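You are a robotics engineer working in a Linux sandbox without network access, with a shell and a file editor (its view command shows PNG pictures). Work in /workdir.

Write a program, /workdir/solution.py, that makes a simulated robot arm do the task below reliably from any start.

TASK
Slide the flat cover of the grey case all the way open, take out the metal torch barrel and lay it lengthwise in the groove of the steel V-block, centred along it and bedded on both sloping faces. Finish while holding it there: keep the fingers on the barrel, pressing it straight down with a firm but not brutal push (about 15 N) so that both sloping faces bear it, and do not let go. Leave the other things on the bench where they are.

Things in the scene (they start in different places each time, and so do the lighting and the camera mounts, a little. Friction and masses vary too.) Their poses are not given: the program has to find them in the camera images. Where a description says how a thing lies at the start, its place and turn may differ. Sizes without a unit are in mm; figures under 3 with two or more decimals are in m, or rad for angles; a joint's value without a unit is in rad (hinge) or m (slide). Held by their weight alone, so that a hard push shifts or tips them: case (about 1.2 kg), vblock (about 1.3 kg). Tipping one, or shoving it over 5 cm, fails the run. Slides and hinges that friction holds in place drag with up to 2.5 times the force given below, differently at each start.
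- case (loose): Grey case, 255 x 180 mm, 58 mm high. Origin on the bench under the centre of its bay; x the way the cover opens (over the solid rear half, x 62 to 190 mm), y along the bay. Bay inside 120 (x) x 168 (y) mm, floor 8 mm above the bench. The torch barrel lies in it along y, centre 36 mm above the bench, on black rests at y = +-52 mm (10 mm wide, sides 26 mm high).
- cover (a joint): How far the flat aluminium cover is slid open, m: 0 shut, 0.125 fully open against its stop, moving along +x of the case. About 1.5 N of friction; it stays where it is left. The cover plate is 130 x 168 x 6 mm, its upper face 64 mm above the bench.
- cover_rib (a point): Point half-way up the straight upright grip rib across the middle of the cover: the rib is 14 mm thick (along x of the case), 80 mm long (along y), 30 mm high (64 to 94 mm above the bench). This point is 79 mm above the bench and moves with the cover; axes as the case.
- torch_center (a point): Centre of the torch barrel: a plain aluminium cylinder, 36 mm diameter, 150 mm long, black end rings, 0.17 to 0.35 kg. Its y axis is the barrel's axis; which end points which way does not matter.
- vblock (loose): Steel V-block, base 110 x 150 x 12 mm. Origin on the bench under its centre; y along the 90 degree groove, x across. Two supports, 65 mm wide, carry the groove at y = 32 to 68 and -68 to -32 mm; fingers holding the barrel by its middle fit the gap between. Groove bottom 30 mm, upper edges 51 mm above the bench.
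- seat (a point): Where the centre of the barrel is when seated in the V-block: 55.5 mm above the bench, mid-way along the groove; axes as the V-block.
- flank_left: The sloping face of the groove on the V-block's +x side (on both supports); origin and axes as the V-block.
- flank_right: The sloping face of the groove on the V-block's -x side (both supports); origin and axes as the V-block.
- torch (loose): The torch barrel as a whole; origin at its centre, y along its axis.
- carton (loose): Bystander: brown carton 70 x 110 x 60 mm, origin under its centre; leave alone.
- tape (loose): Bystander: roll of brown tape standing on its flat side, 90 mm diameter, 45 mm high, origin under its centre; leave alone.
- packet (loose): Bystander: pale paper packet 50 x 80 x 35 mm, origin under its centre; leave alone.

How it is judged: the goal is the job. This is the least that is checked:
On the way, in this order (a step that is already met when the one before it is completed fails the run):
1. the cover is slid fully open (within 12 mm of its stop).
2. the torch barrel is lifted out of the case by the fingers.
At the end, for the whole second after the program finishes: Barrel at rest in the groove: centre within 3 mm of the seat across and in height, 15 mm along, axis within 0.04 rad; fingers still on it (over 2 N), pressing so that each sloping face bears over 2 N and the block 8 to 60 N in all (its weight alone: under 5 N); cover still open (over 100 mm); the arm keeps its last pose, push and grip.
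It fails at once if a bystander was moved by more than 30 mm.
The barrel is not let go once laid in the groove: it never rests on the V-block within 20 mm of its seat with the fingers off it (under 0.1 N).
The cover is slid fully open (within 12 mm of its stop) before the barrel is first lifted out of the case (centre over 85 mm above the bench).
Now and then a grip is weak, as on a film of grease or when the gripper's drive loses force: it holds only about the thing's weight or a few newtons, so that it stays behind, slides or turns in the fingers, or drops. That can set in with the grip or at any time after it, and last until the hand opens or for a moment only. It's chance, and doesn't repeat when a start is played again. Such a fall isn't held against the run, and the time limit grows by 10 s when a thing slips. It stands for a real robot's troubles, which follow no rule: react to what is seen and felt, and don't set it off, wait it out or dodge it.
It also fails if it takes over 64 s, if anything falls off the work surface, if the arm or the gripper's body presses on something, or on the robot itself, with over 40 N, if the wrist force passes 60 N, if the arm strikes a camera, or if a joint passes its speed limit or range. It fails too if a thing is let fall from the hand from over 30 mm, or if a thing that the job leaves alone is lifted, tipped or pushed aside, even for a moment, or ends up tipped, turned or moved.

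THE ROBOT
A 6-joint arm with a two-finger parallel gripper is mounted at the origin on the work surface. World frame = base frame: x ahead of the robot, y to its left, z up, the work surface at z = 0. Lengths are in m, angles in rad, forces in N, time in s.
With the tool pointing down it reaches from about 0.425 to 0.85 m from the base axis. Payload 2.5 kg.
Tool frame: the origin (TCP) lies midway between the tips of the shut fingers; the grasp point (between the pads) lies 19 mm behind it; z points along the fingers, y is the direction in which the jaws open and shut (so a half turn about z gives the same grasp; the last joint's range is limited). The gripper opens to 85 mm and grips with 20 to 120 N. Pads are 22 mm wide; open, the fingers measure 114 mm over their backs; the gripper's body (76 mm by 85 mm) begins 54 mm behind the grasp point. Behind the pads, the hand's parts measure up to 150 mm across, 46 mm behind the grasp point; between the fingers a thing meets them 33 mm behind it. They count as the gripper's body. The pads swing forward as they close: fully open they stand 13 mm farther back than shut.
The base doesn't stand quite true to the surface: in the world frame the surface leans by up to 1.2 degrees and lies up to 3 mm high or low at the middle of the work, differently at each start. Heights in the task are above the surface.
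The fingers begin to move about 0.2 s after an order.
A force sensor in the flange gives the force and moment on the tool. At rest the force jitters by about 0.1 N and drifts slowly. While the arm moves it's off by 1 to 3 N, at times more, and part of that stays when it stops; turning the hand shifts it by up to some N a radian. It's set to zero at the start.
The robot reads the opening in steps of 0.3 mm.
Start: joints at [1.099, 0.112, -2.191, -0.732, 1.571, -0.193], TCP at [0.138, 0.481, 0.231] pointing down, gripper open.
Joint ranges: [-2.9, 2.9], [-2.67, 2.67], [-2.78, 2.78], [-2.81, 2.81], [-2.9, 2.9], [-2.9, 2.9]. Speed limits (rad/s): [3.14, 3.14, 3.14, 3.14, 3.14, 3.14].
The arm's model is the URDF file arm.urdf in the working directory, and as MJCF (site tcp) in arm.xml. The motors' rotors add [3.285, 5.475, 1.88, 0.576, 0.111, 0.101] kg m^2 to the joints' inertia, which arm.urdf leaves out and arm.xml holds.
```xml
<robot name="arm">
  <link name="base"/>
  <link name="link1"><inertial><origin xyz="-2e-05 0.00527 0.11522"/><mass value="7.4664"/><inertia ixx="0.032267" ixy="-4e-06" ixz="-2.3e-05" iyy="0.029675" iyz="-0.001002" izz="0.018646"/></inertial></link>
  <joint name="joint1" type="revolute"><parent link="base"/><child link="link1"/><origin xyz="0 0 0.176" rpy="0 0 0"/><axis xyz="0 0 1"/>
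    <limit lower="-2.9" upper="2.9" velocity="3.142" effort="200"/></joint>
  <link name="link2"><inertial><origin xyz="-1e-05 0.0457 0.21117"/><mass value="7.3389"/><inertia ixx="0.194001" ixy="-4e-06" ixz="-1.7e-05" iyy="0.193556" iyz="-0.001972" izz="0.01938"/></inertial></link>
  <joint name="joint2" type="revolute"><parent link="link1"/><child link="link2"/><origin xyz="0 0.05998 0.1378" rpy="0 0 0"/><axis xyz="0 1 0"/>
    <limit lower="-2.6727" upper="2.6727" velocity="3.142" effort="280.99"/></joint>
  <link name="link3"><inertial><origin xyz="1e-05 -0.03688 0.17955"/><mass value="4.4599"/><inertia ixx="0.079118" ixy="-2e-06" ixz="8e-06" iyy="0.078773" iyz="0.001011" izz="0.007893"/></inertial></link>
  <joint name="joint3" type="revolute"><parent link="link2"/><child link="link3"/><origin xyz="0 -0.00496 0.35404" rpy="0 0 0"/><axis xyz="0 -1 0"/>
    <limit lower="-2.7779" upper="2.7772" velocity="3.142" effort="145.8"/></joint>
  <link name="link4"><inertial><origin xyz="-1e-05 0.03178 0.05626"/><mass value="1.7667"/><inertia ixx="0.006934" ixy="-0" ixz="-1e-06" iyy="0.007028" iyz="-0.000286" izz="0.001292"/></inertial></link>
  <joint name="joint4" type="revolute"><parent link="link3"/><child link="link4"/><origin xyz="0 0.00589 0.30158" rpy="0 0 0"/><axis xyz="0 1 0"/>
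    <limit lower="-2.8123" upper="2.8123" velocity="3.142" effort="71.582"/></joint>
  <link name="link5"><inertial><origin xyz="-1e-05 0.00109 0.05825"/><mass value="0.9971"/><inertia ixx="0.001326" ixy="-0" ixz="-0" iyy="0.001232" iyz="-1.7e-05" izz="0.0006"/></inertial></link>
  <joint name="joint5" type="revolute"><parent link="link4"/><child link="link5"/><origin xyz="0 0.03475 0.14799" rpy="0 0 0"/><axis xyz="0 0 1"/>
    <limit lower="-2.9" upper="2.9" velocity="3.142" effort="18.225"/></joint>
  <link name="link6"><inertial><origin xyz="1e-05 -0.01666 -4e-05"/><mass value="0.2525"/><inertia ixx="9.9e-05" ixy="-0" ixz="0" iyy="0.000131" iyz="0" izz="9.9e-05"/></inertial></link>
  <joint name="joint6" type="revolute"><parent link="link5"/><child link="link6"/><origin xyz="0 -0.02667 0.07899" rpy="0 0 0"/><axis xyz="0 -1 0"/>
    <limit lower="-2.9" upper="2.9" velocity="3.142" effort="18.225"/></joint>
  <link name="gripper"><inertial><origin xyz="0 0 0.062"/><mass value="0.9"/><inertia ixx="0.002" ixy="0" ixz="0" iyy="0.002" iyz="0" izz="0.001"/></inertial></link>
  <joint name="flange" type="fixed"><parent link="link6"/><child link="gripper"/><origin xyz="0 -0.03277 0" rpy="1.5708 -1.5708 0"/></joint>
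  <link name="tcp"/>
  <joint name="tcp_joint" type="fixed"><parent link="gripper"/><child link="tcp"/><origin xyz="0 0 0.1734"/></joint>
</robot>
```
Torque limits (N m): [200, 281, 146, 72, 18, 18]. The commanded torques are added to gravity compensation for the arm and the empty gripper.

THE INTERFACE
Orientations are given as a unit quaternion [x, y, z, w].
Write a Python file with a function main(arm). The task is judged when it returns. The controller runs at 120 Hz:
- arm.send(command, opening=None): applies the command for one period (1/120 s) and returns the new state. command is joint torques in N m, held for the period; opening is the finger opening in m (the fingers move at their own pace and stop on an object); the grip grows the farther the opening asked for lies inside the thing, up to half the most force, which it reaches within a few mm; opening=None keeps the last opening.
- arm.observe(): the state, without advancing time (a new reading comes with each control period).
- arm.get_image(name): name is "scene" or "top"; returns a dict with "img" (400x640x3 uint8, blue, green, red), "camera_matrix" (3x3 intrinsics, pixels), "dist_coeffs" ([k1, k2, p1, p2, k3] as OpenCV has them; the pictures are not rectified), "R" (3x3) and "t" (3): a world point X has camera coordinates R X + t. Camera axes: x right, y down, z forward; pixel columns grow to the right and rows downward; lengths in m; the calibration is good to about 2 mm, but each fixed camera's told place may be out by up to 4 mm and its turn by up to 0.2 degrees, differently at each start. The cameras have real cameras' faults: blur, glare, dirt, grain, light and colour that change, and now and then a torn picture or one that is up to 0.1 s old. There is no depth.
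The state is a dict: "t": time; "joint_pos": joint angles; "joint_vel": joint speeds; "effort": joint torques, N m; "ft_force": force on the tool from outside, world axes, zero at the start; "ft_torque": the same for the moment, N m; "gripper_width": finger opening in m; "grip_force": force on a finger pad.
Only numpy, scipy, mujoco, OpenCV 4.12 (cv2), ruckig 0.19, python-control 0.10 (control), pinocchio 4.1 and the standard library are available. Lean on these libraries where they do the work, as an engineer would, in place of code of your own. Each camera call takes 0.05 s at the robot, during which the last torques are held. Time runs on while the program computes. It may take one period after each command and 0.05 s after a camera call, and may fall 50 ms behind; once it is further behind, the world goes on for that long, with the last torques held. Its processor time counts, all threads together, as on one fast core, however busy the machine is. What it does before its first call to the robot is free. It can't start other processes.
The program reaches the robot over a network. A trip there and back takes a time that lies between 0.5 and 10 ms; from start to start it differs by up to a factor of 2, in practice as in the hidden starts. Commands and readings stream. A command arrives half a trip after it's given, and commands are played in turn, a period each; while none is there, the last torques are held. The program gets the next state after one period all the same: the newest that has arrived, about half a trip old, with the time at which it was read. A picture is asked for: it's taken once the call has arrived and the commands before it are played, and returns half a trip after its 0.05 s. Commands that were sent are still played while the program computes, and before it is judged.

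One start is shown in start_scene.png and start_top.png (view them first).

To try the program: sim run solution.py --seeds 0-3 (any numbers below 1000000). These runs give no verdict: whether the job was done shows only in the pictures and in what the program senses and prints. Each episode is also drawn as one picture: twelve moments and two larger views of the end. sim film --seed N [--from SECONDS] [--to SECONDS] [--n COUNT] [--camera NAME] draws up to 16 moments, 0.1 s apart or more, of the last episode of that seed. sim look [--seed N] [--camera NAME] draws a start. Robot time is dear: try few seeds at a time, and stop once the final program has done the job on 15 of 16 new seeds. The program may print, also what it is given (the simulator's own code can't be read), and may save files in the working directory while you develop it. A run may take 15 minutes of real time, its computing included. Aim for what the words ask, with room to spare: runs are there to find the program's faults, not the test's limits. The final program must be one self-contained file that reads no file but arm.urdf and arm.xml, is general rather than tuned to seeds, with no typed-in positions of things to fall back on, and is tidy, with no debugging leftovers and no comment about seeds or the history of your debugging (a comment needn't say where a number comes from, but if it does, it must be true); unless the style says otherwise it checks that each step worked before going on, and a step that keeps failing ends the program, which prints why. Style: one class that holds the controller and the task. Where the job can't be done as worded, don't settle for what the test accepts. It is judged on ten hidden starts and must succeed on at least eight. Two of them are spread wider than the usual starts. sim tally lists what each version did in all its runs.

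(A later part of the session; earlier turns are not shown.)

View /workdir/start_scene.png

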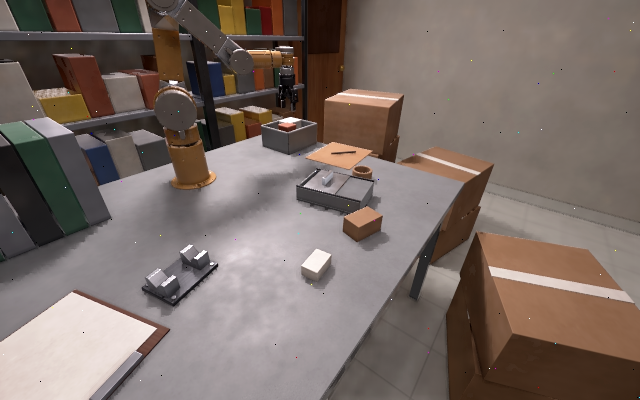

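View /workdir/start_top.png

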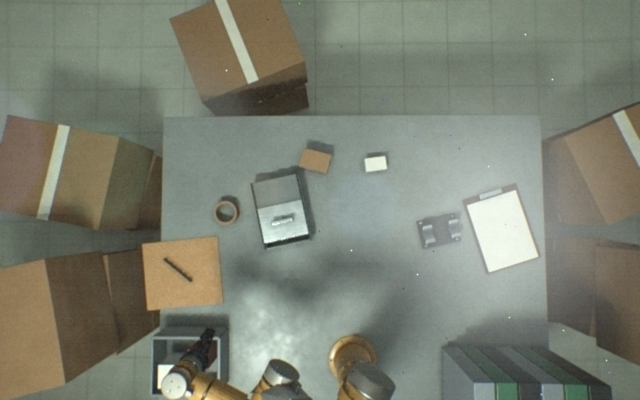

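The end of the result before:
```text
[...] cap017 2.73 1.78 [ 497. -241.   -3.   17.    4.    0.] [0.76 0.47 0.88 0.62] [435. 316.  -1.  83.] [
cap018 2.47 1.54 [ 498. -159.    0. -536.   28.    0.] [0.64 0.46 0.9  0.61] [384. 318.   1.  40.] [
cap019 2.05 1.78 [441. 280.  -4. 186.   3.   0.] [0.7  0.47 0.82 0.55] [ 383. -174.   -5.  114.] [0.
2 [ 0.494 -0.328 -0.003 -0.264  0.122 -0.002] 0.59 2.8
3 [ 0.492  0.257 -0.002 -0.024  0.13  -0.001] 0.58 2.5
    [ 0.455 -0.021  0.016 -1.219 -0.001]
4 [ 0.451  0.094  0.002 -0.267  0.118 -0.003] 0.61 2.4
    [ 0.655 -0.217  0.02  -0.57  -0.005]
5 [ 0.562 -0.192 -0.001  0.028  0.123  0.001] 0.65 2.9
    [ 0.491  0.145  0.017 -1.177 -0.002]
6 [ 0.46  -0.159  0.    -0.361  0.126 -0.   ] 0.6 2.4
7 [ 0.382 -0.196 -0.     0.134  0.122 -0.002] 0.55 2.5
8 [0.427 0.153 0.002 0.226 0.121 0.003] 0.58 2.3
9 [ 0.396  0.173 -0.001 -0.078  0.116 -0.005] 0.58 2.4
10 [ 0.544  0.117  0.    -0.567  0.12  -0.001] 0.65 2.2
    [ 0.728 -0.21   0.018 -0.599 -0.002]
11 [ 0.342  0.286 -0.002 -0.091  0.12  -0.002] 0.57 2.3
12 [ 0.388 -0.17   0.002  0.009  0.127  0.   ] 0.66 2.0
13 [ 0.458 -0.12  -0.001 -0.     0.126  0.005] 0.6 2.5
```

```bash
cd /workdir; sim run solution.py --seeds 100-103
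```

```text
seed 100: ran (34.45 s, 4.47 s of it while the program computed)
  peaks (forces smoothed over 0.04 s; joint_speed as a share of its limit): {'wrist_N': 39.2, 'joint_speed': 0.47}
  printed:
     18.5 s  the cover is open
     33.1 s  the barrel is bedded, 54.7 mm above the bench at the pads; the block bears 18.3 N down and 0.3 N across
seed 101: ran (35.98 s, 4.97 s of it while the program computed)
  peaks (forces smoothed over 0.04 s; joint_speed as a share of its limit): {'wrist_N': 41.16, 'joint_speed': 0.45}
  printed:
     20.0 s  the cover is open
     34.7 s  the barrel is bedded, 54.7 mm above the bench at the pads; the block bears 17.8 N down and 0.3 N across
seed 102: ran (33.46 s, 4.35 s of it while the program computed)
  peaks (forces smoothed over 0.04 s; joint_speed as a share of its limit): {'wrist_N': 36.67, 'joint_speed': 0.54}
  printed:
     18.2 s  the cover is open
     32.1 s  the barrel is bedded, 54.7 mm above the bench at the pads; the block bears 18.5 N down and -0.0 N across
seed 103: ran (38.08 s, 4.75 s of it while the program computed)
  peaks (forces smoothed over 0.04 s; joint_speed as a share of its limit): {'wrist_N': 35.55, 'joint_speed': 0.49}
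  printed:
     19.7 s  the cover is open
     25.6 s  the grip is weak: gripping anew
     36.8 s  the barrel is bedded, 54.7 mm above the bench at the pads; the block bears 17.4 N down and 0.2 N across
seed 100 drawn, picture: /workdir/pics/film_40_100.png
seed 101 drawn, picture: /workdir/pics/film_40_101.png
seed 102 drawn, picture: /workdir/pics/film_40_102.png
seed 103 drawn, picture: /workdir/pics/film_40_103.png
4 run
```

View /workdir/pics/film_40_101.png

```bash
cd /workdir; cat > dev/p3.py <<'E'
import sys; sys.path.insert(0,'dev')
from plot import *
for k in range(2,14):
    o=loadrun(k); F=np.linalg.norm(o['F'],axis=1); i=F.argmax(); print(k,o['t'][i],o['F'][i].round(1),o['ft_force'][i].round(1),(o['pose'][i,2]-o['D']['floor']).round(3))
E
python dev/p3.py
```

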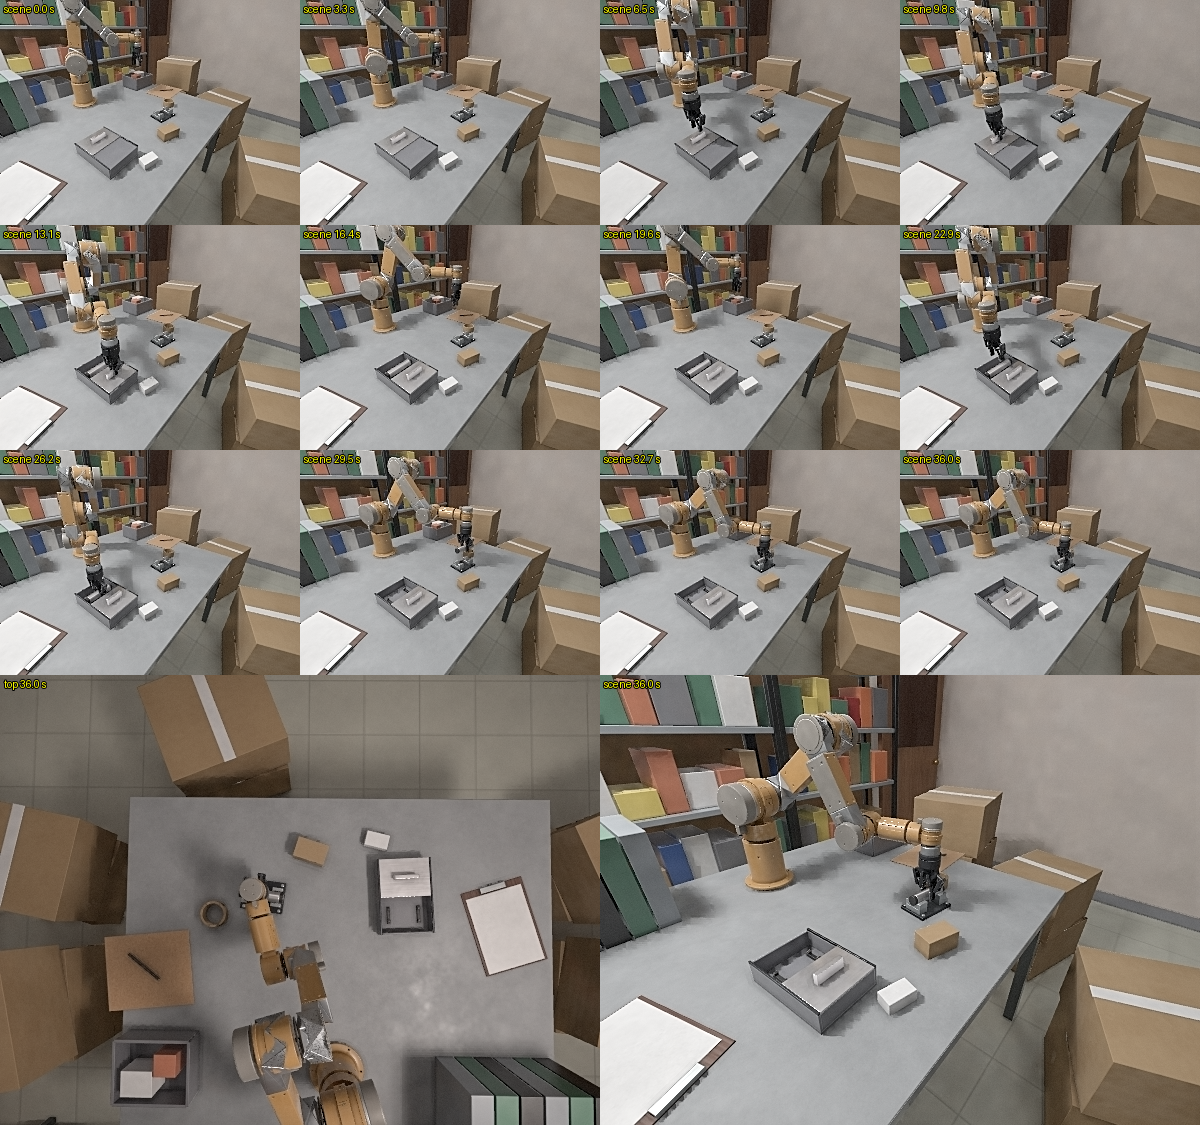

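```text
2 10.0417 [ 5.1 -1.1 28.9] [-1.8 -6.3 28.6] 0.085
3 10.9667 [-11.1  -1.3  28.8] [-11.   -1.3  28.5] 0.085
4 11.1667 [-14.2  -2.2  32.1] [-15.    1.8  32.1] 0.085
5 11.7917 [11.6 -2.8 29.1] [-20.8  12.9  29.4] 0.086
6 11.55 [-10.5   0.1  28.8] [-9.9  3.  29. ] 0.085
7 12.075 [10.3 -4.3 30.2] [-18.9   3.5  29.9] 0.085
8 11.375 [-9.1  0.4 28.6] [-12.   -1.2  28.5] 0.085
9 11.125 [-10.   -1.   28.5] [-8.  -1.2 28.2] 0.085
10 11.0583 [-10.6  -3.7  29.5] [-10.3   2.9  29.6] 0.085
11 10.95 [-9.1 -2.6 28.6] [-9.1 -1.8 28.7] 0.085
12 11.6083 [10.5 -4.4 30.9] [-7.5  6.4 30.9] 0.085
13 11.4167 [ 9.  -1.7 29.5] [ 0.4  1.5 29.7] 0.085
```

```bash
cd /workdir; sim run solution.py --seeds 104-109
```

```text
seed 104: ran (34.69 s, 5.5 s of it while the program computed)
  peaks (forces smoothed over 0.04 s; joint_speed as a share of its limit): {'wrist_N': 35.78, 'joint_speed': 0.52}
  printed:
     19.1 s  the cover is open
     33.4 s  the barrel is bedded, 54.5 mm above the bench at the pads; the block bears 19.1 N down and 0.2 N across
seed 105: ran (36.94 s, 5.47 s of it while the program computed)
  peaks (forces smoothed over 0.04 s; joint_speed as a share of its limit): {'wrist_N': 35.13, 'joint_speed': 0.53}
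  printed:
     19.0 s  the cover is open
     24.4 s  the grip is weak: gripping anew
     35.6 s  the barrel is bedded, 54.5 mm above the bench at the pads; the block bears 17.6 N down and 1.4 N across
seed 106: ran (37.13 s, 5.81 s of it while the program computed)
  peaks (forces smoothed over 0.04 s; joint_speed as a share of its limit): {'wrist_N': 32.65, 'joint_speed': 0.5}
  printed:
     21.1 s  the cover is open
     35.8 s  the barrel is bedded, 54.7 mm above the bench at the pads; the block bears 17.4 N down and 0.3 N across
seed 107: ran (34.8 s, 5.01 s of it while the program computed)
  peaks (forces smoothed over 0.04 s; joint_speed as a share of its limit): {'wrist_N': 36.01, 'joint_speed': 0.54}
  printed:
     18.5 s  the cover is open
     33.5 s  the barrel is bedded, 54.8 mm above the bench at the pads; the block bears 17.9 N down and 0.3 N across
seed 108: ran (35.11 s, 5.08 s of it while the program computed)
  peaks (forces smoothed over 0.04 s; joint_speed as a share of its limit): {'wrist_N': 34.75, 'joint_speed': 0.44}
  printed:
     18.8 s  the cover is open
     33.8 s  the barrel is bedded, 54.6 mm above the bench at the pads; the block bears 16.4 N down and -0.3 N across
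seed 109: ran (36.33 s, 6.0 s of it while the program computed)
  peaks (forces smoothed over 0.04 s; joint_speed as a share of its limit): {'wrist_N': 34.86, 'joint_speed': 0.45}
  printed:
     20.3 s  the cover is open
     35.0 s  the barrel is bedded, 54.8 mm above the bench at the pads; the block bears 17.5 N down and -0.2 N across
seed 104 drawn, picture: /workdir/pics/film_46_104.png
seed 105 drawn, picture: /workdir/pics/film_46_105.png
seed 106 drawn, picture: /workdir/pics/film_46_106.png
seed 107 drawn, picture: /workdir/pics/film_46_107.png
seed 108 drawn, picture: /workdir/pics/film_46_108.png
seed 109 drawn, picture: /workdir/pics/film_46_109.png
6 run
```

```bash
cd /workdir; sim run solution.py --seeds 110-115
```

```text
seed 110: ran (36.61 s, 5.61 s of it while the program computed)
  peaks (forces smoothed over 0.04 s; joint_speed as a share of its limit): {'wrist_N': 35.45, 'joint_speed': 0.49}
  printed:
     20.5 s  the cover is open
     35.3 s  the barrel is bedded, 54.7 mm above the bench at the pads; the block bears 17.2 N down and -0.2 N across
seed 111: ran (34.68 s, 5.29 s of it while the program computed)
  peaks (forces smoothed over 0.04 s; joint_speed as a share of its limit): {'wrist_N': 36.78, 'joint_speed': 0.52}
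  printed:
     18.6 s  the cover is open
     33.4 s  the barrel is bedded, 58.6 mm above the bench at the pads; the block bears 18.9 N down and 0.5 N across
seed 112: ran (34.81 s, 5.97 s of it while the program computed)
  peaks (forces smoothed over 0.04 s; joint_speed as a share of its limit): {'wrist_N': 36.75, 'joint_speed': 0.44}
  printed:
     19.3 s  the cover is open
     33.5 s  the barrel is bedded, 54.6 mm above the bench at the pads; the block bears 17.9 N down and 1.1 N across
seed 113: ran (34.14 s, 5.42 s of it while the program computed)
  peaks (forces smoothed over 0.04 s; joint_speed as a share of its limit): {'wrist_N': 37.51, 'joint_speed': 0.45}
  printed:
     19.0 s  the cover is open
     32.8 s  the barrel is bedded, 54.6 mm above the bench at the pads; the block bears 18.2 N down and 0.5 N across
seed 114: ran (35.66 s, 5.19 s of it while the program computed)
  peaks (forces smoothed over 0.04 s; joint_speed as a share of its limit): {'wrist_N': 37.55, 'joint_speed': 0.41}
  printed:
     20.5 s  the cover is open
     34.4 s  the barrel is bedded, 57.9 mm above the bench at the pads; the block bears 17.6 N down and -0.1 N across
seed 115: ran (36.58 s, 5.46 s of it while the program computed)
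  peaks (forces smoothed over 0.04 s; joint_speed as a share of its limit): {'wrist_N': 34.82, 'joint_speed': 0.46}
  printed:
     20.1 s  the cover is open
     35.3 s  the barrel is bedded, 54.6 mm above the bench at the pads; the block bears 18.1 N down and 0.5 N across
seed 110 drawn, picture: /workdir/pics/film_52_110.png
seed 111 drawn, picture: /workdir/pics/film_52_111.png
seed 112 drawn, picture: /workdir/pics/film_52_112.png
seed 113 drawn, picture: /workdir/pics/film_52_113.png
seed 114 drawn, picture: /workdir/pics/film_52_114.png
seed 115 drawn, picture: /workdir/pics/film_52_115.png
6 run
```

```bash
cd /workdir; cp pics/film_52_111.png pics/keep111.png; cp pics/film_52_114.png pics/keep114.png; sim film --seed 111 --from 25 --to 34 --n 12; sim film --seed 114 --from 26 --to 35 --n 12; python - <<'E'
import cv2,numpy as np
a=[cv2.imread(f'/workdir/pics/film_52_{k}.png')[675:,600:] for k in (111,114)]
cv2.imwrite('/workdir/pics/a.png',np.hstack([cv2.resize(x[100:380,100:420],None,fx=3,fy=3,interpolation=cv2.INTER_CUBIC) for x in a]))
E
sim run dev/logged.py --seeds 111; sim run dev/logged.py --seeds 114
```

View /workdir/pics/a.png

```text
picture: /workdir/pics/part_0_111.png
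picture: /workdir/pics/part_1_114.png
seed 111: ran (34.77 s, 4.97 s of it while the program computed)
  peaks (forces smoothed over 0.04 s; joint_speed as a share of its limit): {'wrist_N': 36.79, 'joint_speed': 0.52}
  printed:
      0.6 s  DEV case [ 0.4391  0.2707  0.0017 -0.0036  0.0029  0.    ] 0.46 vblock [ 0.5401 -0.3112  0.0023  0.4673] 0.53
      7.9 s  DEV floor 0.0032
     12.8 s  DEV drag 2.0 free False at -0.0032
     15.9 s  DEV vblock [ 0.5405 -0.3113  0.0033  0.4655] 0.53
     15.9 s  DEV case [ 0.4443  0.27    0.0032 -0.0111  0.1154 -0.0005] 0.56
     18.2 s  the cover is open
     23.0 s  DEV grasp [0.0002 0.0003 0.0003] 0.034438 59.2
     33.2 s  DEV press [ 0.0011 -0.0001 -0.0008] yaw 0.003 tilt 0.001 [ 0.2  0.3 18.4] [0.11 0.01 0.01] grip 61.8
     33.2 s  the barrel is bedded, 54.7 mm above the bench at the pads; the block bears 18.4 N down and 0.2 N across
    data/run014_1153180.pkl
seed 111 drawn, picture: /workdir/pics/film_53_111.png
1 run
seed 114: ran (36.48 s, 5.67 s of it while the program computed)
  peaks (forces smoothed over 0.04 s; joint_speed as a share of its limit): {'wrist_N': 37.57, 'joint_speed': 0.41}
  printed:
      0.6 s  DEV case [ 5.372e-01 -6.660e-02  2.000e-04  3.120e-02  8.700e-03  0.000e+00] 0.46 vblock [0.529  0.1358 0.0028 0.0124] 0.57
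      9.3 s  DEV floor 0.0004
     14.7 s  DEV drag 3.3 free False at 0.0045
     18.5 s  DEV vblock [0.5286 0.1363 0.0006 0.0092] 0.55
     18.5 s  DEV case [ 5.452e-01 -6.720e-02  5.000e-04  3.940e-02  1.181e-01 -3.800e-03] 0.53
     21.0 s  the cover is open
     26.4 s  DEV grasp [-0.0003  0.      0.0003] 0.034438 59.3
     35.0 s  DEV press [ 0.0013  0.0004 -0.0008] yaw -0.005 tilt -0.001 [-0.1  0.2 17.9] [ 0.06 -0.06 -0.01] grip 61.5
     35.0 s  the barrel is bedded, 54.7 mm above the bench at the pads; the block bears 17.9 N down and -0.1 N across
    data/run015_1099526.pkl
seed 114 drawn, picture: /workdir/pics/film_54_114.png
1 run
```

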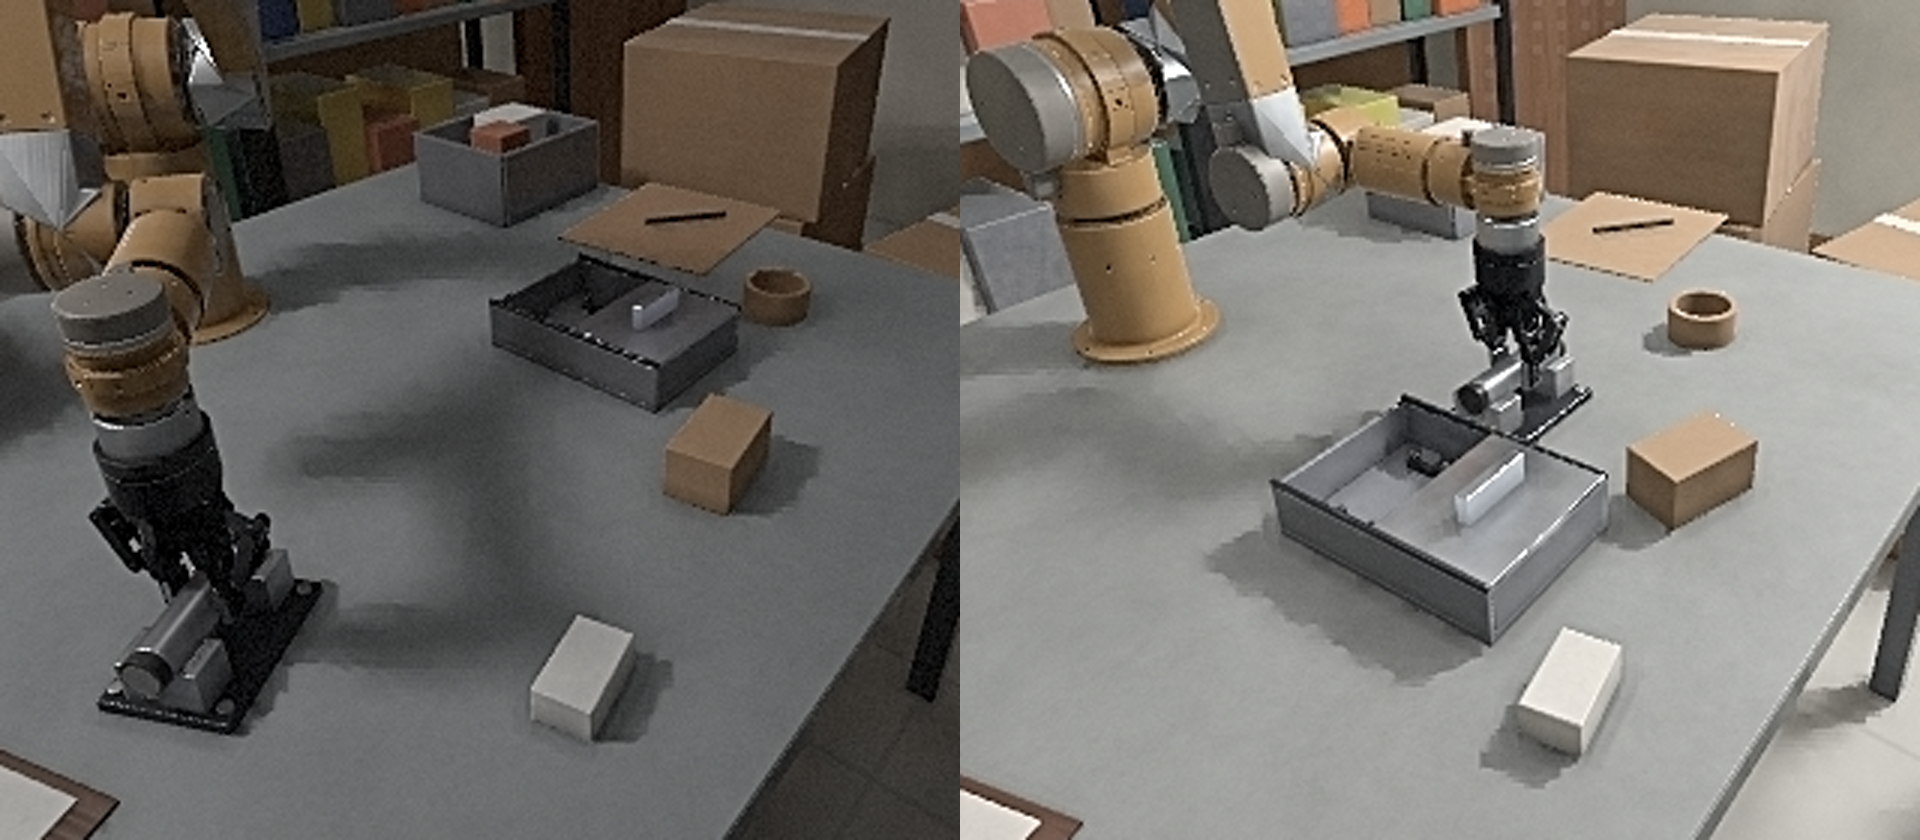

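```bash
cd /workdir; python - <<'E'
import cv2,numpy as np
rows=[]
for k,n,(x,y) in ((111,53,(110,215)),(114,54,(235,150))):
    a,b=[cv2.imread(f)[675:,600:][y:y+135,x:x+110] for f in (f'pics/keep{k}.png',f'pics/film_{n}_{k}.png')]
    d=np.clip(cv2.GaussianBlur(cv2.absdiff(a,b),(0,0),.7).astype(int)*6,0,255).astype(np.uint8)
    rows.append(np.hstack([cv2.resize(i,None,fx=5,fy=5,interpolation=cv2.INTER_CUBIC) for i in (a,b,d)]))
cv2.imwrite('pics/a.png',np.vstack(rows))
import glob
T=[]
for s in range(100,116):
    f=f'pics/keep{s}.png' if s in(111,114) else glob.glob(f'pics/film_*_{s}.png')[0]
    im=cv2.imread(f); T.append(np.hstack([cv2.resize(im[675:,600:][110:400,40:420],(480,366),interpolation=cv2.INTER_CUBIC)]))
cv2.imwrite('pics/b.png',np.vstack([np.hstack(T[i:i+4]) for i in range(0,16,4)]))
E
```

View /workdir/pics/a.png

View /workdir/pics/b.png

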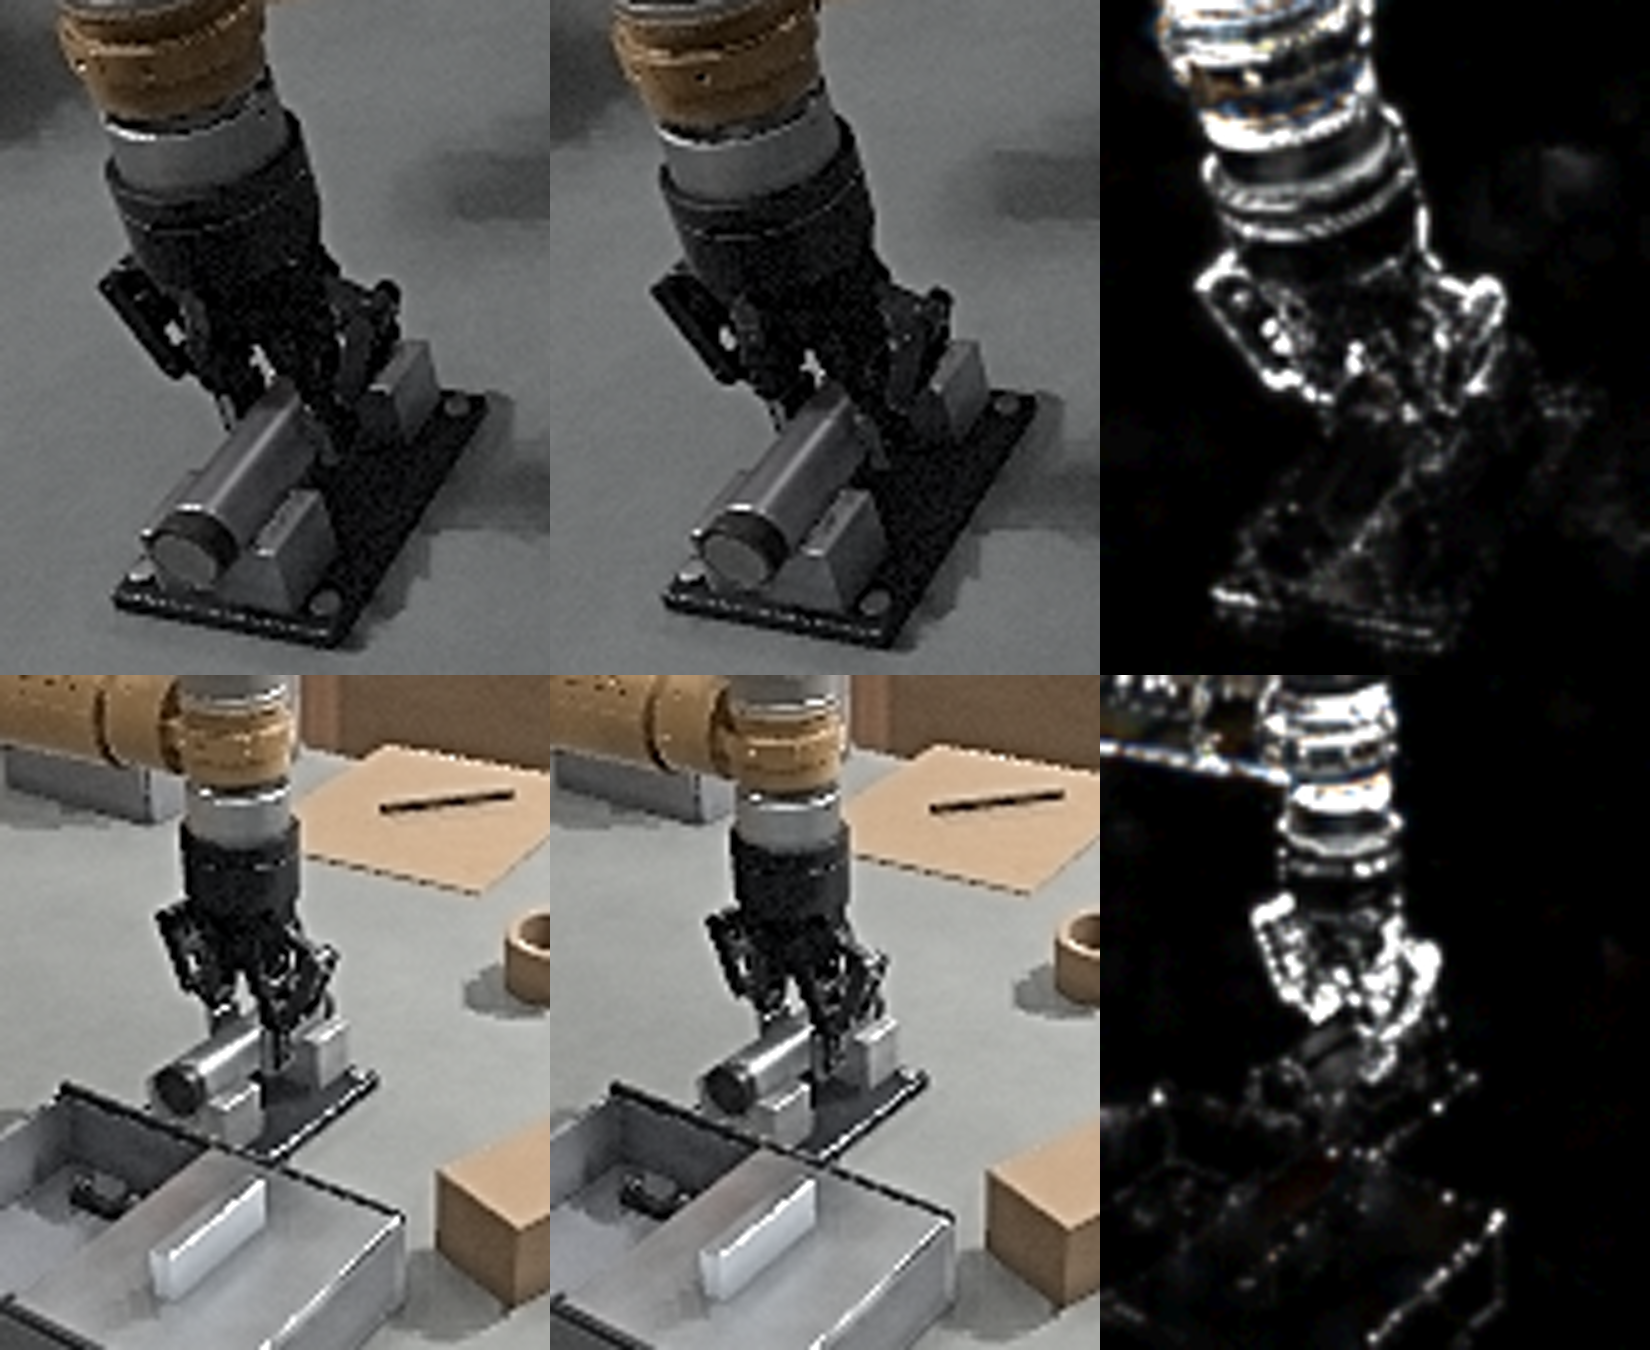

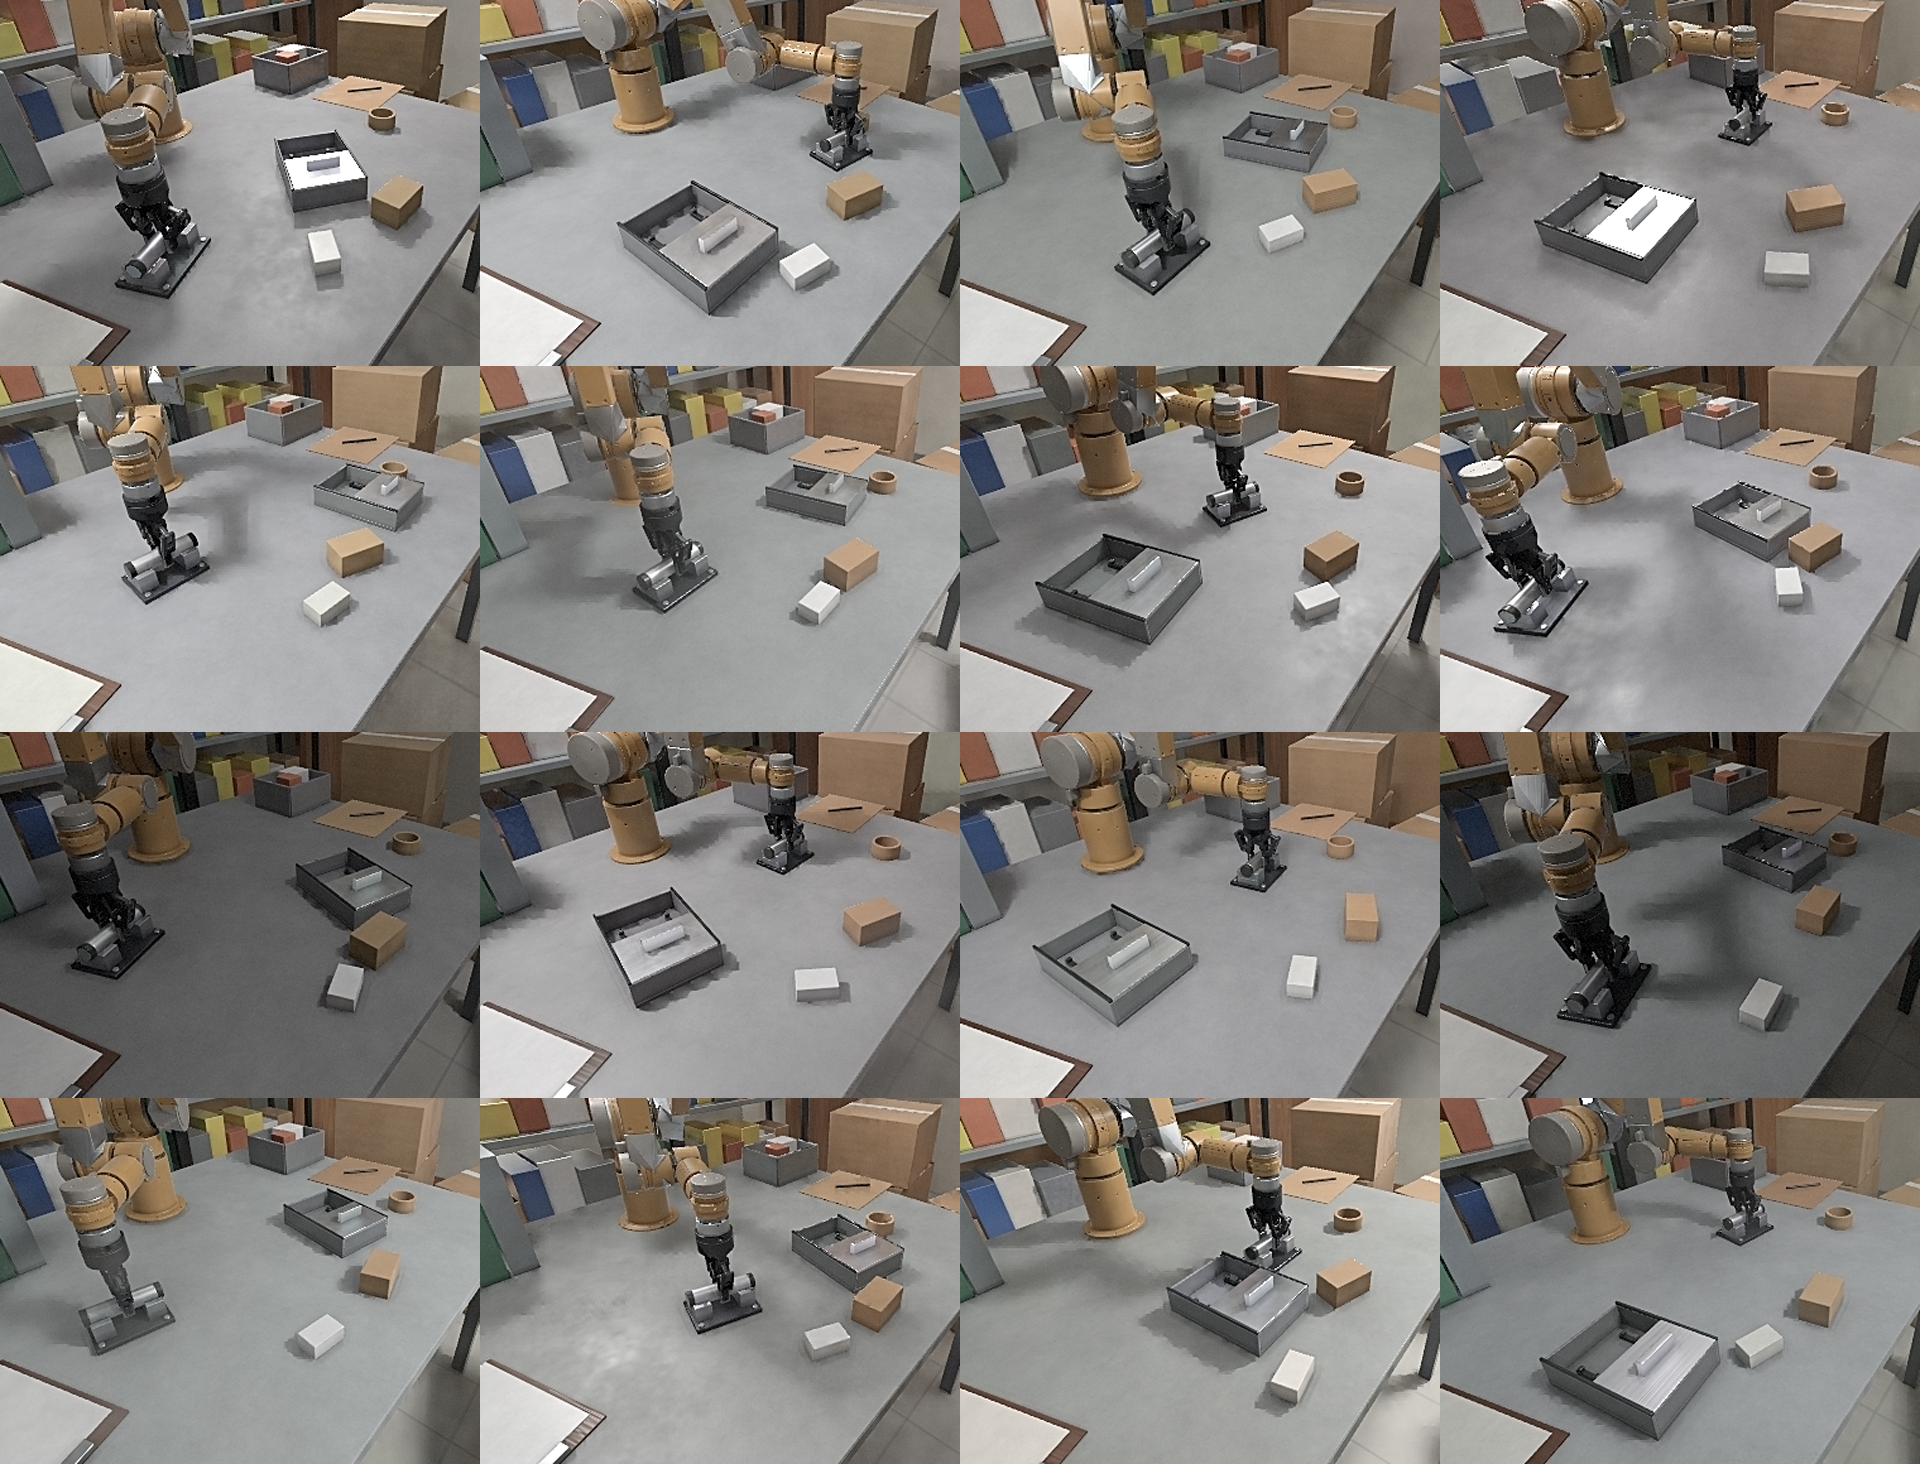

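```bash
cd /workdir; grep -n -i -E "DEV|seed|debug|pickle|open\(|\.rough|\.shift" solution.py; grep -c '^class ' solution.py; awk 'length>112' solution.py; wc -l solution.py; sed -n '/^class TorchJob/,/def set_opening/p' solution.py; sim tally | tail -30
```

```text
1
941 solution.py
class TorchJob:
    """Drives the arm through the job.

    A pose is (x, y, z, yaw, tilt) of the grasp point. At yaw 0 the jaws close along x and a
    held barrel lies along y; tilt turns the hand about the jaws' axis.
    """

    ROTORS = np.array([3.285, 5.475, 1.88, 0.576, 0.111, 0.101])
    COULOMB = np.array([2.75, 5.5, 2.3, 1.58, 0.34, 0.35])   # joint friction, measured
    VISCOUS = np.array([2.4, 3.8, 1.6, 1.1, 0.23, 0.18])
    TORQUE_LIMIT = 0.8 * np.array([200, 281, 146, 72, 18, 18])
    STIFFNESS, DAMPING = 25.0 ** 2, 40.0                      # per unit of inertia
    DOWN = np.array([[0.0, 1, 0], [1, 0, 0], [0, 0, -1]])
    TIP = 19 * MM           # shut fingertips ahead of the grasp point
    FLANGE = 154.4 * MM     # force sensor behind the grasp point
    JOINT_SPEED = 1.7
    TRAVEL_HEIGHT = 0.145
    RIB_OPENING, BARREL_OPENING = 44 * MM, 62 * MM
    FULL_GRIP, FINGER_DELAY = 60.0, 0.2
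    PUSH = 15.0
    BARREL_WEIGHT = 2.5
    PIN_LOAD = 22.0         # on the cover, or the case would slide over the bench with it
    # Which of a pose's coordinates yield, in the hand's level axes.
    FREE, LEVEL = (1, 1, 1, 1, 1), (1, 1, 1, 0, 0)
    SIDEWAYS, ACROSS, GUIDED = (1, 0, 0, 1, 0), (1, 0, 0, 0, 0), (0, 1, 1, 0, 0)

    def __init__(self, arm):
        self.arm = arm
        self.model = pin.buildModelFromUrdf("arm.urdf")
        self.model.armature[:] = self.ROTORS
        tcp = self.model.frames[self.model.getFrameId("tcp")]
        self.hand = self.model.addFrame(pin.Frame(
            "grasp", tcp.parentJoint, tcp.placement * pin.SE3(np.eye(3), -self.TIP * UP),
            pin.FrameType.OP_FRAME))
        self.data = self.model.createData()
        self.state = arm.observe()
        self.opening = self.state["gripper_width"]
        self.bench = self.find_level()
        self.model.jointPlacements[1] = self.bench.inverse() * self.model.jointPlacements[1]
        self.q_ref = self.state["joint_pos"].copy()
        self.v_ref = np.zeros(6)
        self.goal = self.pose()
        self.home = self.goal.copy()
        self.motor_angles = self.q_ref.copy()
        self.yield_rate = np.zeros(5)
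        self.load = self.payload = 0.0
        self.raw_wrench = np.zeros(6)
        self.zero_wrench = np.zeros(6)
        self.floor = 0.0
        self.case = self.vblock = self.backdrop = None

    # ------------------------------------------------------------ control

    def find_level(self):
        """The bench frame, from the direction of gravity that the holding torques reveal."""
        states = [self.arm.send(np.zeros(6)) for _ in range(20)][5:]
        self.state = states[-1]
        columns = []
        for axis in np.eye(3):
            self.model.gravity.linear = axis
            columns.append(pin.computeGeneralizedGravity(
                self.model, self.data, self.state["joint_pos"]).copy())
        self.model.gravity.linear = np.zeros(3)     # the robot compensates gravity itself
        effort = np.mean([s["effort"] for s in states], axis=0)
        gravity = np.linalg.lstsq(np.column_stack(columns), effort, rcond=None)[0]
        rot = Rotation.align_vectors([-gravity], [UP])[0].as_matrix()
        return pin.SE3(rot, UP * rot[0, 2] * np.mean(REACH))

    def placement(self, q):
        pin.framesForwardKinematics(self.model, self.data, q)
        return self.data.oMf[self.hand]

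    def jacobian(self, q):
        return pin.computeFrameJacobian(self.model, self.data, q, self.hand, pin.LOCAL_WORLD_ALIGNED)

    def pose(self):
        """The measured pose."""
        hand = self.placement(self.state["joint_pos"])
        tilt, _, yaw = pin.rpy.matrixToRpy(hand.rotation @ self.DOWN.T)
        return np.r_[hand.translation, yaw, tilt]

    def joints_for(self, pose, rounds=2):
        q, rot = self.q_ref.copy(), turn(*pose[3:]) @ self.DOWN
        for _ in range(rounds):
            hand = self.placement(q)
            error = np.r_[pose[:3] - hand.translation, pin.log3(rot @ hand.rotation.T)]
            q += np.clip(np.linalg.solve(self.jacobian(q), error), -0.3, 0.3)
        return q

    def send(self, torque):
        """Apply a torque, on top of what carries the payload and bears down with the load."""
        before = self.state
        torque = torque + (self.payload - self.load) * self.jacobian(before["joint_pos"])[2]
        self.state = now = self.arm.send(np.clip(torque, -self.TORQUE_LIMIT, self.TORQUE_LIMIT), self.opening)
        wrench = np.array([now["ft_force"], now["ft_torque"]]) @ self.bench.rotation
        self.raw_wrench += 0.25 * (wrench.ravel() - self.raw_wrench)
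        # The joints are springy: angles are read at the links, speeds at the motors. Feedback
        # on the motors' angles damps that spring; the links' angles take over at low frequency.
        dt = now["t"] - before["t"]
        self.motor_angles += dt * (before["joint_vel"] + now["joint_vel"]) / 2
        self.motor_angles += min(dt / 0.2, 1) * (now["joint_pos"] - self.motor_angles)

    def track(self, q_next):
        """One period of computed-torque control, with the joints' friction fed forward."""
        q, v = self.state["joint_pos"], self.state["joint_vel"]
        v_next = (q_next - self.q_ref) / DT
        if abs(v_next).max() > 2.8 or (abs(q_next) > self.model.upperPositionLimit - 0.03).any():
            raise RuntimeError("the move lies beyond the arm's reach")
        error = self.q_ref - self.motor_angles
        accel = (np.clip((v_next - self.v_ref) / DT, -15, 15)
                 + self.STIFFNESS * error + self.DAMPING * (self.v_ref - v))
        friction = 0.9 * self.COULOMB * np.tanh((v_next + 4 * error) / 0.004) + self.VISCOUS * v_next
        self.q_ref, self.v_ref = q_next, v_next
        self.send(pin.rnea(self.model, self.data, q, v_next, accel) + friction)

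    def step(self):
        self.track(self.joints_for(self.goal))

    def level_hand(self):
        """Ease the hand from the base's vertical to the true one."""
        start, end = self.q_ref, self.joints_for(self.goal)
        for phase in np.linspace(0, np.pi, round(0.3 / DT)):
            self.track(start + (end - start) * (1 - np.cos(phase)) / 2)

    def halt(self):
        """Brake, and leave the arm standing without torques that would move it."""
        for _ in range(round(0.4 / DT)):
            self.track(self.q_ref + 0.7 * DT * self.v_ref)
        self.send(np.zeros(6))

    def wait(self, seconds):
        for _ in range(round(seconds / DT)):
            self.step()

    def tare(self):
        self.wait(0.15)
        readings = []
        for _ in range(18):
            self.step()
            readings.append(self.raw_wrench.copy())
        self.zero_wrench = np.mean(readings, axis=0)

    def wrench(self):
        """Force and moment about the grasp point since the last tare, in the hand's level axes."""
        force, moment = (self.raw_wrench - self.zero_wrench).reshape(2, 3) @ turn(self.goal[3])
        return force, moment + np.cross(self.FLANGE * UP, force)

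    def move(self, target, speed, stop=None, arc=False, load=None):
        """Move in a line, or in an arc about the base. Brakes and returns False once stop() holds.

        With a load, the hand bears down on the way and gives way to forces across the jaws' axis.
        """
        def polar(p):
            return np.r_[np.hypot(p[0], p[1]), np.arctan2(p[1], p[0]), p[2:]]

        start, end = (polar(p) if arc else np.array(p) for p in (self.goal, target))
        scale = [1, start[0] if arc else 1, 1, 0.3, 0.3]
        length = max(np.linalg.norm((end - start) * scale), 0.1 * MM)
        swing = end[1] - start[1] if arc else 0.0
        turning = max(abs(swing), abs(end[3] - start[3] - swing), 1e-6)     # of the first or last joint
        speed = min(speed, self.JOINT_SPEED * length / turning)
        timing, given, result = Ruckig(1, DT), InputParameter(1), OutputParameter(1)
        given.target_position, given.max_velocity = [length], [speed]
        given.max_acceleration, given.max_jerk = [1.5], [7.5]
        free, status, last = True, Result.Working, self.goal
        while status == Result.Working:
            if free and stop is not None and stop():
                free = False
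                given.control_interface = ControlInterface.Velocity
                given.max_acceleration, given.max_jerk = [3.0], [200.0]
            status = timing.update(given, result)
            result.pass_to_input(given)
            p = start + (end - start) * result.new_position[0] / length
            if arc:
                p[:2] = p[0] * np.cos(p[1]), p[0] * np.sin(p[1])
            self.goal, last = self.goal + p - last, p
            if load is None:
                self.step()
            else:
                self.give_way(load, self.GUIDED)
        return free

    def move_to_height(self, height, speed, stop=None):
        return self.move(np.r_[self.goal[:2], self.floor + height, self.goal[3:]], speed, stop)

    def above(self, place, yaw):
        """Travel pose over a place, with the half turn of the hand that needs least wrist motion."""
        swing = np.arctan2(place[1], place[0]) - np.arctan2(self.goal[1], self.goal[0])
        options = yaw + np.pi * np.arange(-3, 4)
        turns = (options - self.goal[3] - swing) * np.sign(self.jacobian(self.q_ref)[5, 5])
        cost = np.where(abs(self.q_ref[5] + turns) < 2.7, abs(turns), np.inf)
        return np.r_[place[:2], self.floor + self.TRAVEL_HEIGHT, options[cost.argmin()], 0.0]

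    def feels(self, limit):
        return lambda: np.linalg.norm(self.wrench()[0]) > limit

    def give_way(self, load, axes=FREE, side=0.0, twist=0.0):
        """One period of yielding to what is felt, while exerting a load, side force and twist."""
        def beyond(value, band):
            return value - np.clip(value, -band, band)

        self.load += np.clip(load - self.load, -50 * DT, 35 * DT)
        force, moment = self.wrench()
        speed = np.r_[1.5 * beyond(force[:2] + [side, 0], 0.4), force[2] - self.load] * MM
        spin = [0.12 * beyond(moment[2] + twist, 0.03), 0.1 * beyond(moment[0], 0.15)]
        rate = np.r_[np.clip(speed, -0.015, 0.015), np.clip(spin, -0.15, 0.15)] * axes
        self.yield_rate += 0.1 * (rate - self.yield_rate)
        self.goal = self.goal + DT * np.r_[turn(self.goal[3]) @ self.yield_rate[:3], self.yield_rate[3:]]
        self.step()

    def bear_down(self, load, seconds, axes=FREE):
        for _ in range(round(seconds / DT)):
            self.give_way(load, axes)

    def set_opening(self, opening):
versions 1-2: 20 runs
version 3, dev/ident.py: 2 runs, on seeds 4-5; peak wrist force 1 N, highest fall 0 mm, largest shift of a thing to be left alone 0 mm
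version 4, dev/logged.py: 1 runs, on seeds 5; peak wrist force 33 N, highest fall 0 mm, largest shift of a thing to be left alone 0 mm
version 5, dev/logged.py: 1 runs, on seeds 5; peak wrist force 40 N, highest fall 0 mm, largest shift of a thing to be left alone 0 mm
version 6, dev/logged.py: 1 runs, on seeds 5; peak wrist force 36 N, highest fall 0 mm, largest shift of a thing to be left alone 0 mm
version 7, dev/laying.py: 3 runs, on seeds 0-2; peak wrist force 28 N, highest fall 0 mm, largest shift of a thing to be left alone 0 mm
version 8, dev/logged.py: 4 runs, on seeds 6-9; peak wrist force 37 N, highest fall 0 mm, largest shift of a thing to be left alone 0 mm
version 9, dev/x1.py: 1 runs, on seeds 10; peak wrist force 36 N, highest fall 0 mm, largest shift of a thing to be left alone 0 mm
version 10, dev/x2.py: 1 runs, on seeds 11; peak wrist force 28 N, highest fall 0 mm, largest shift of a thing to be left alone 0 mm
version 11, dev/x2.py: 1 runs, on seeds 12; peak wrist force 28 N, highest fall 0 mm, largest shift of a thing to be left alone 0 mm
version 12, dev/x2.py: 1 runs, on seeds 13; peak wrist force 34 N, highest fall 0 mm, largest shift of a thing to be left alone 0 mm
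version 13, solution.py as it stands: 16 runs, on seeds 100-115; peak wrist force 41 N, highest fall 0 mm, largest shift of a thing to be left alone 0 mm
version 14, dev/logged.py: 2 runs, on seeds 111,114; peak wrist force 38 N, highest fall 0 mm, largest shift of a thing to be left alone 0 mm
```

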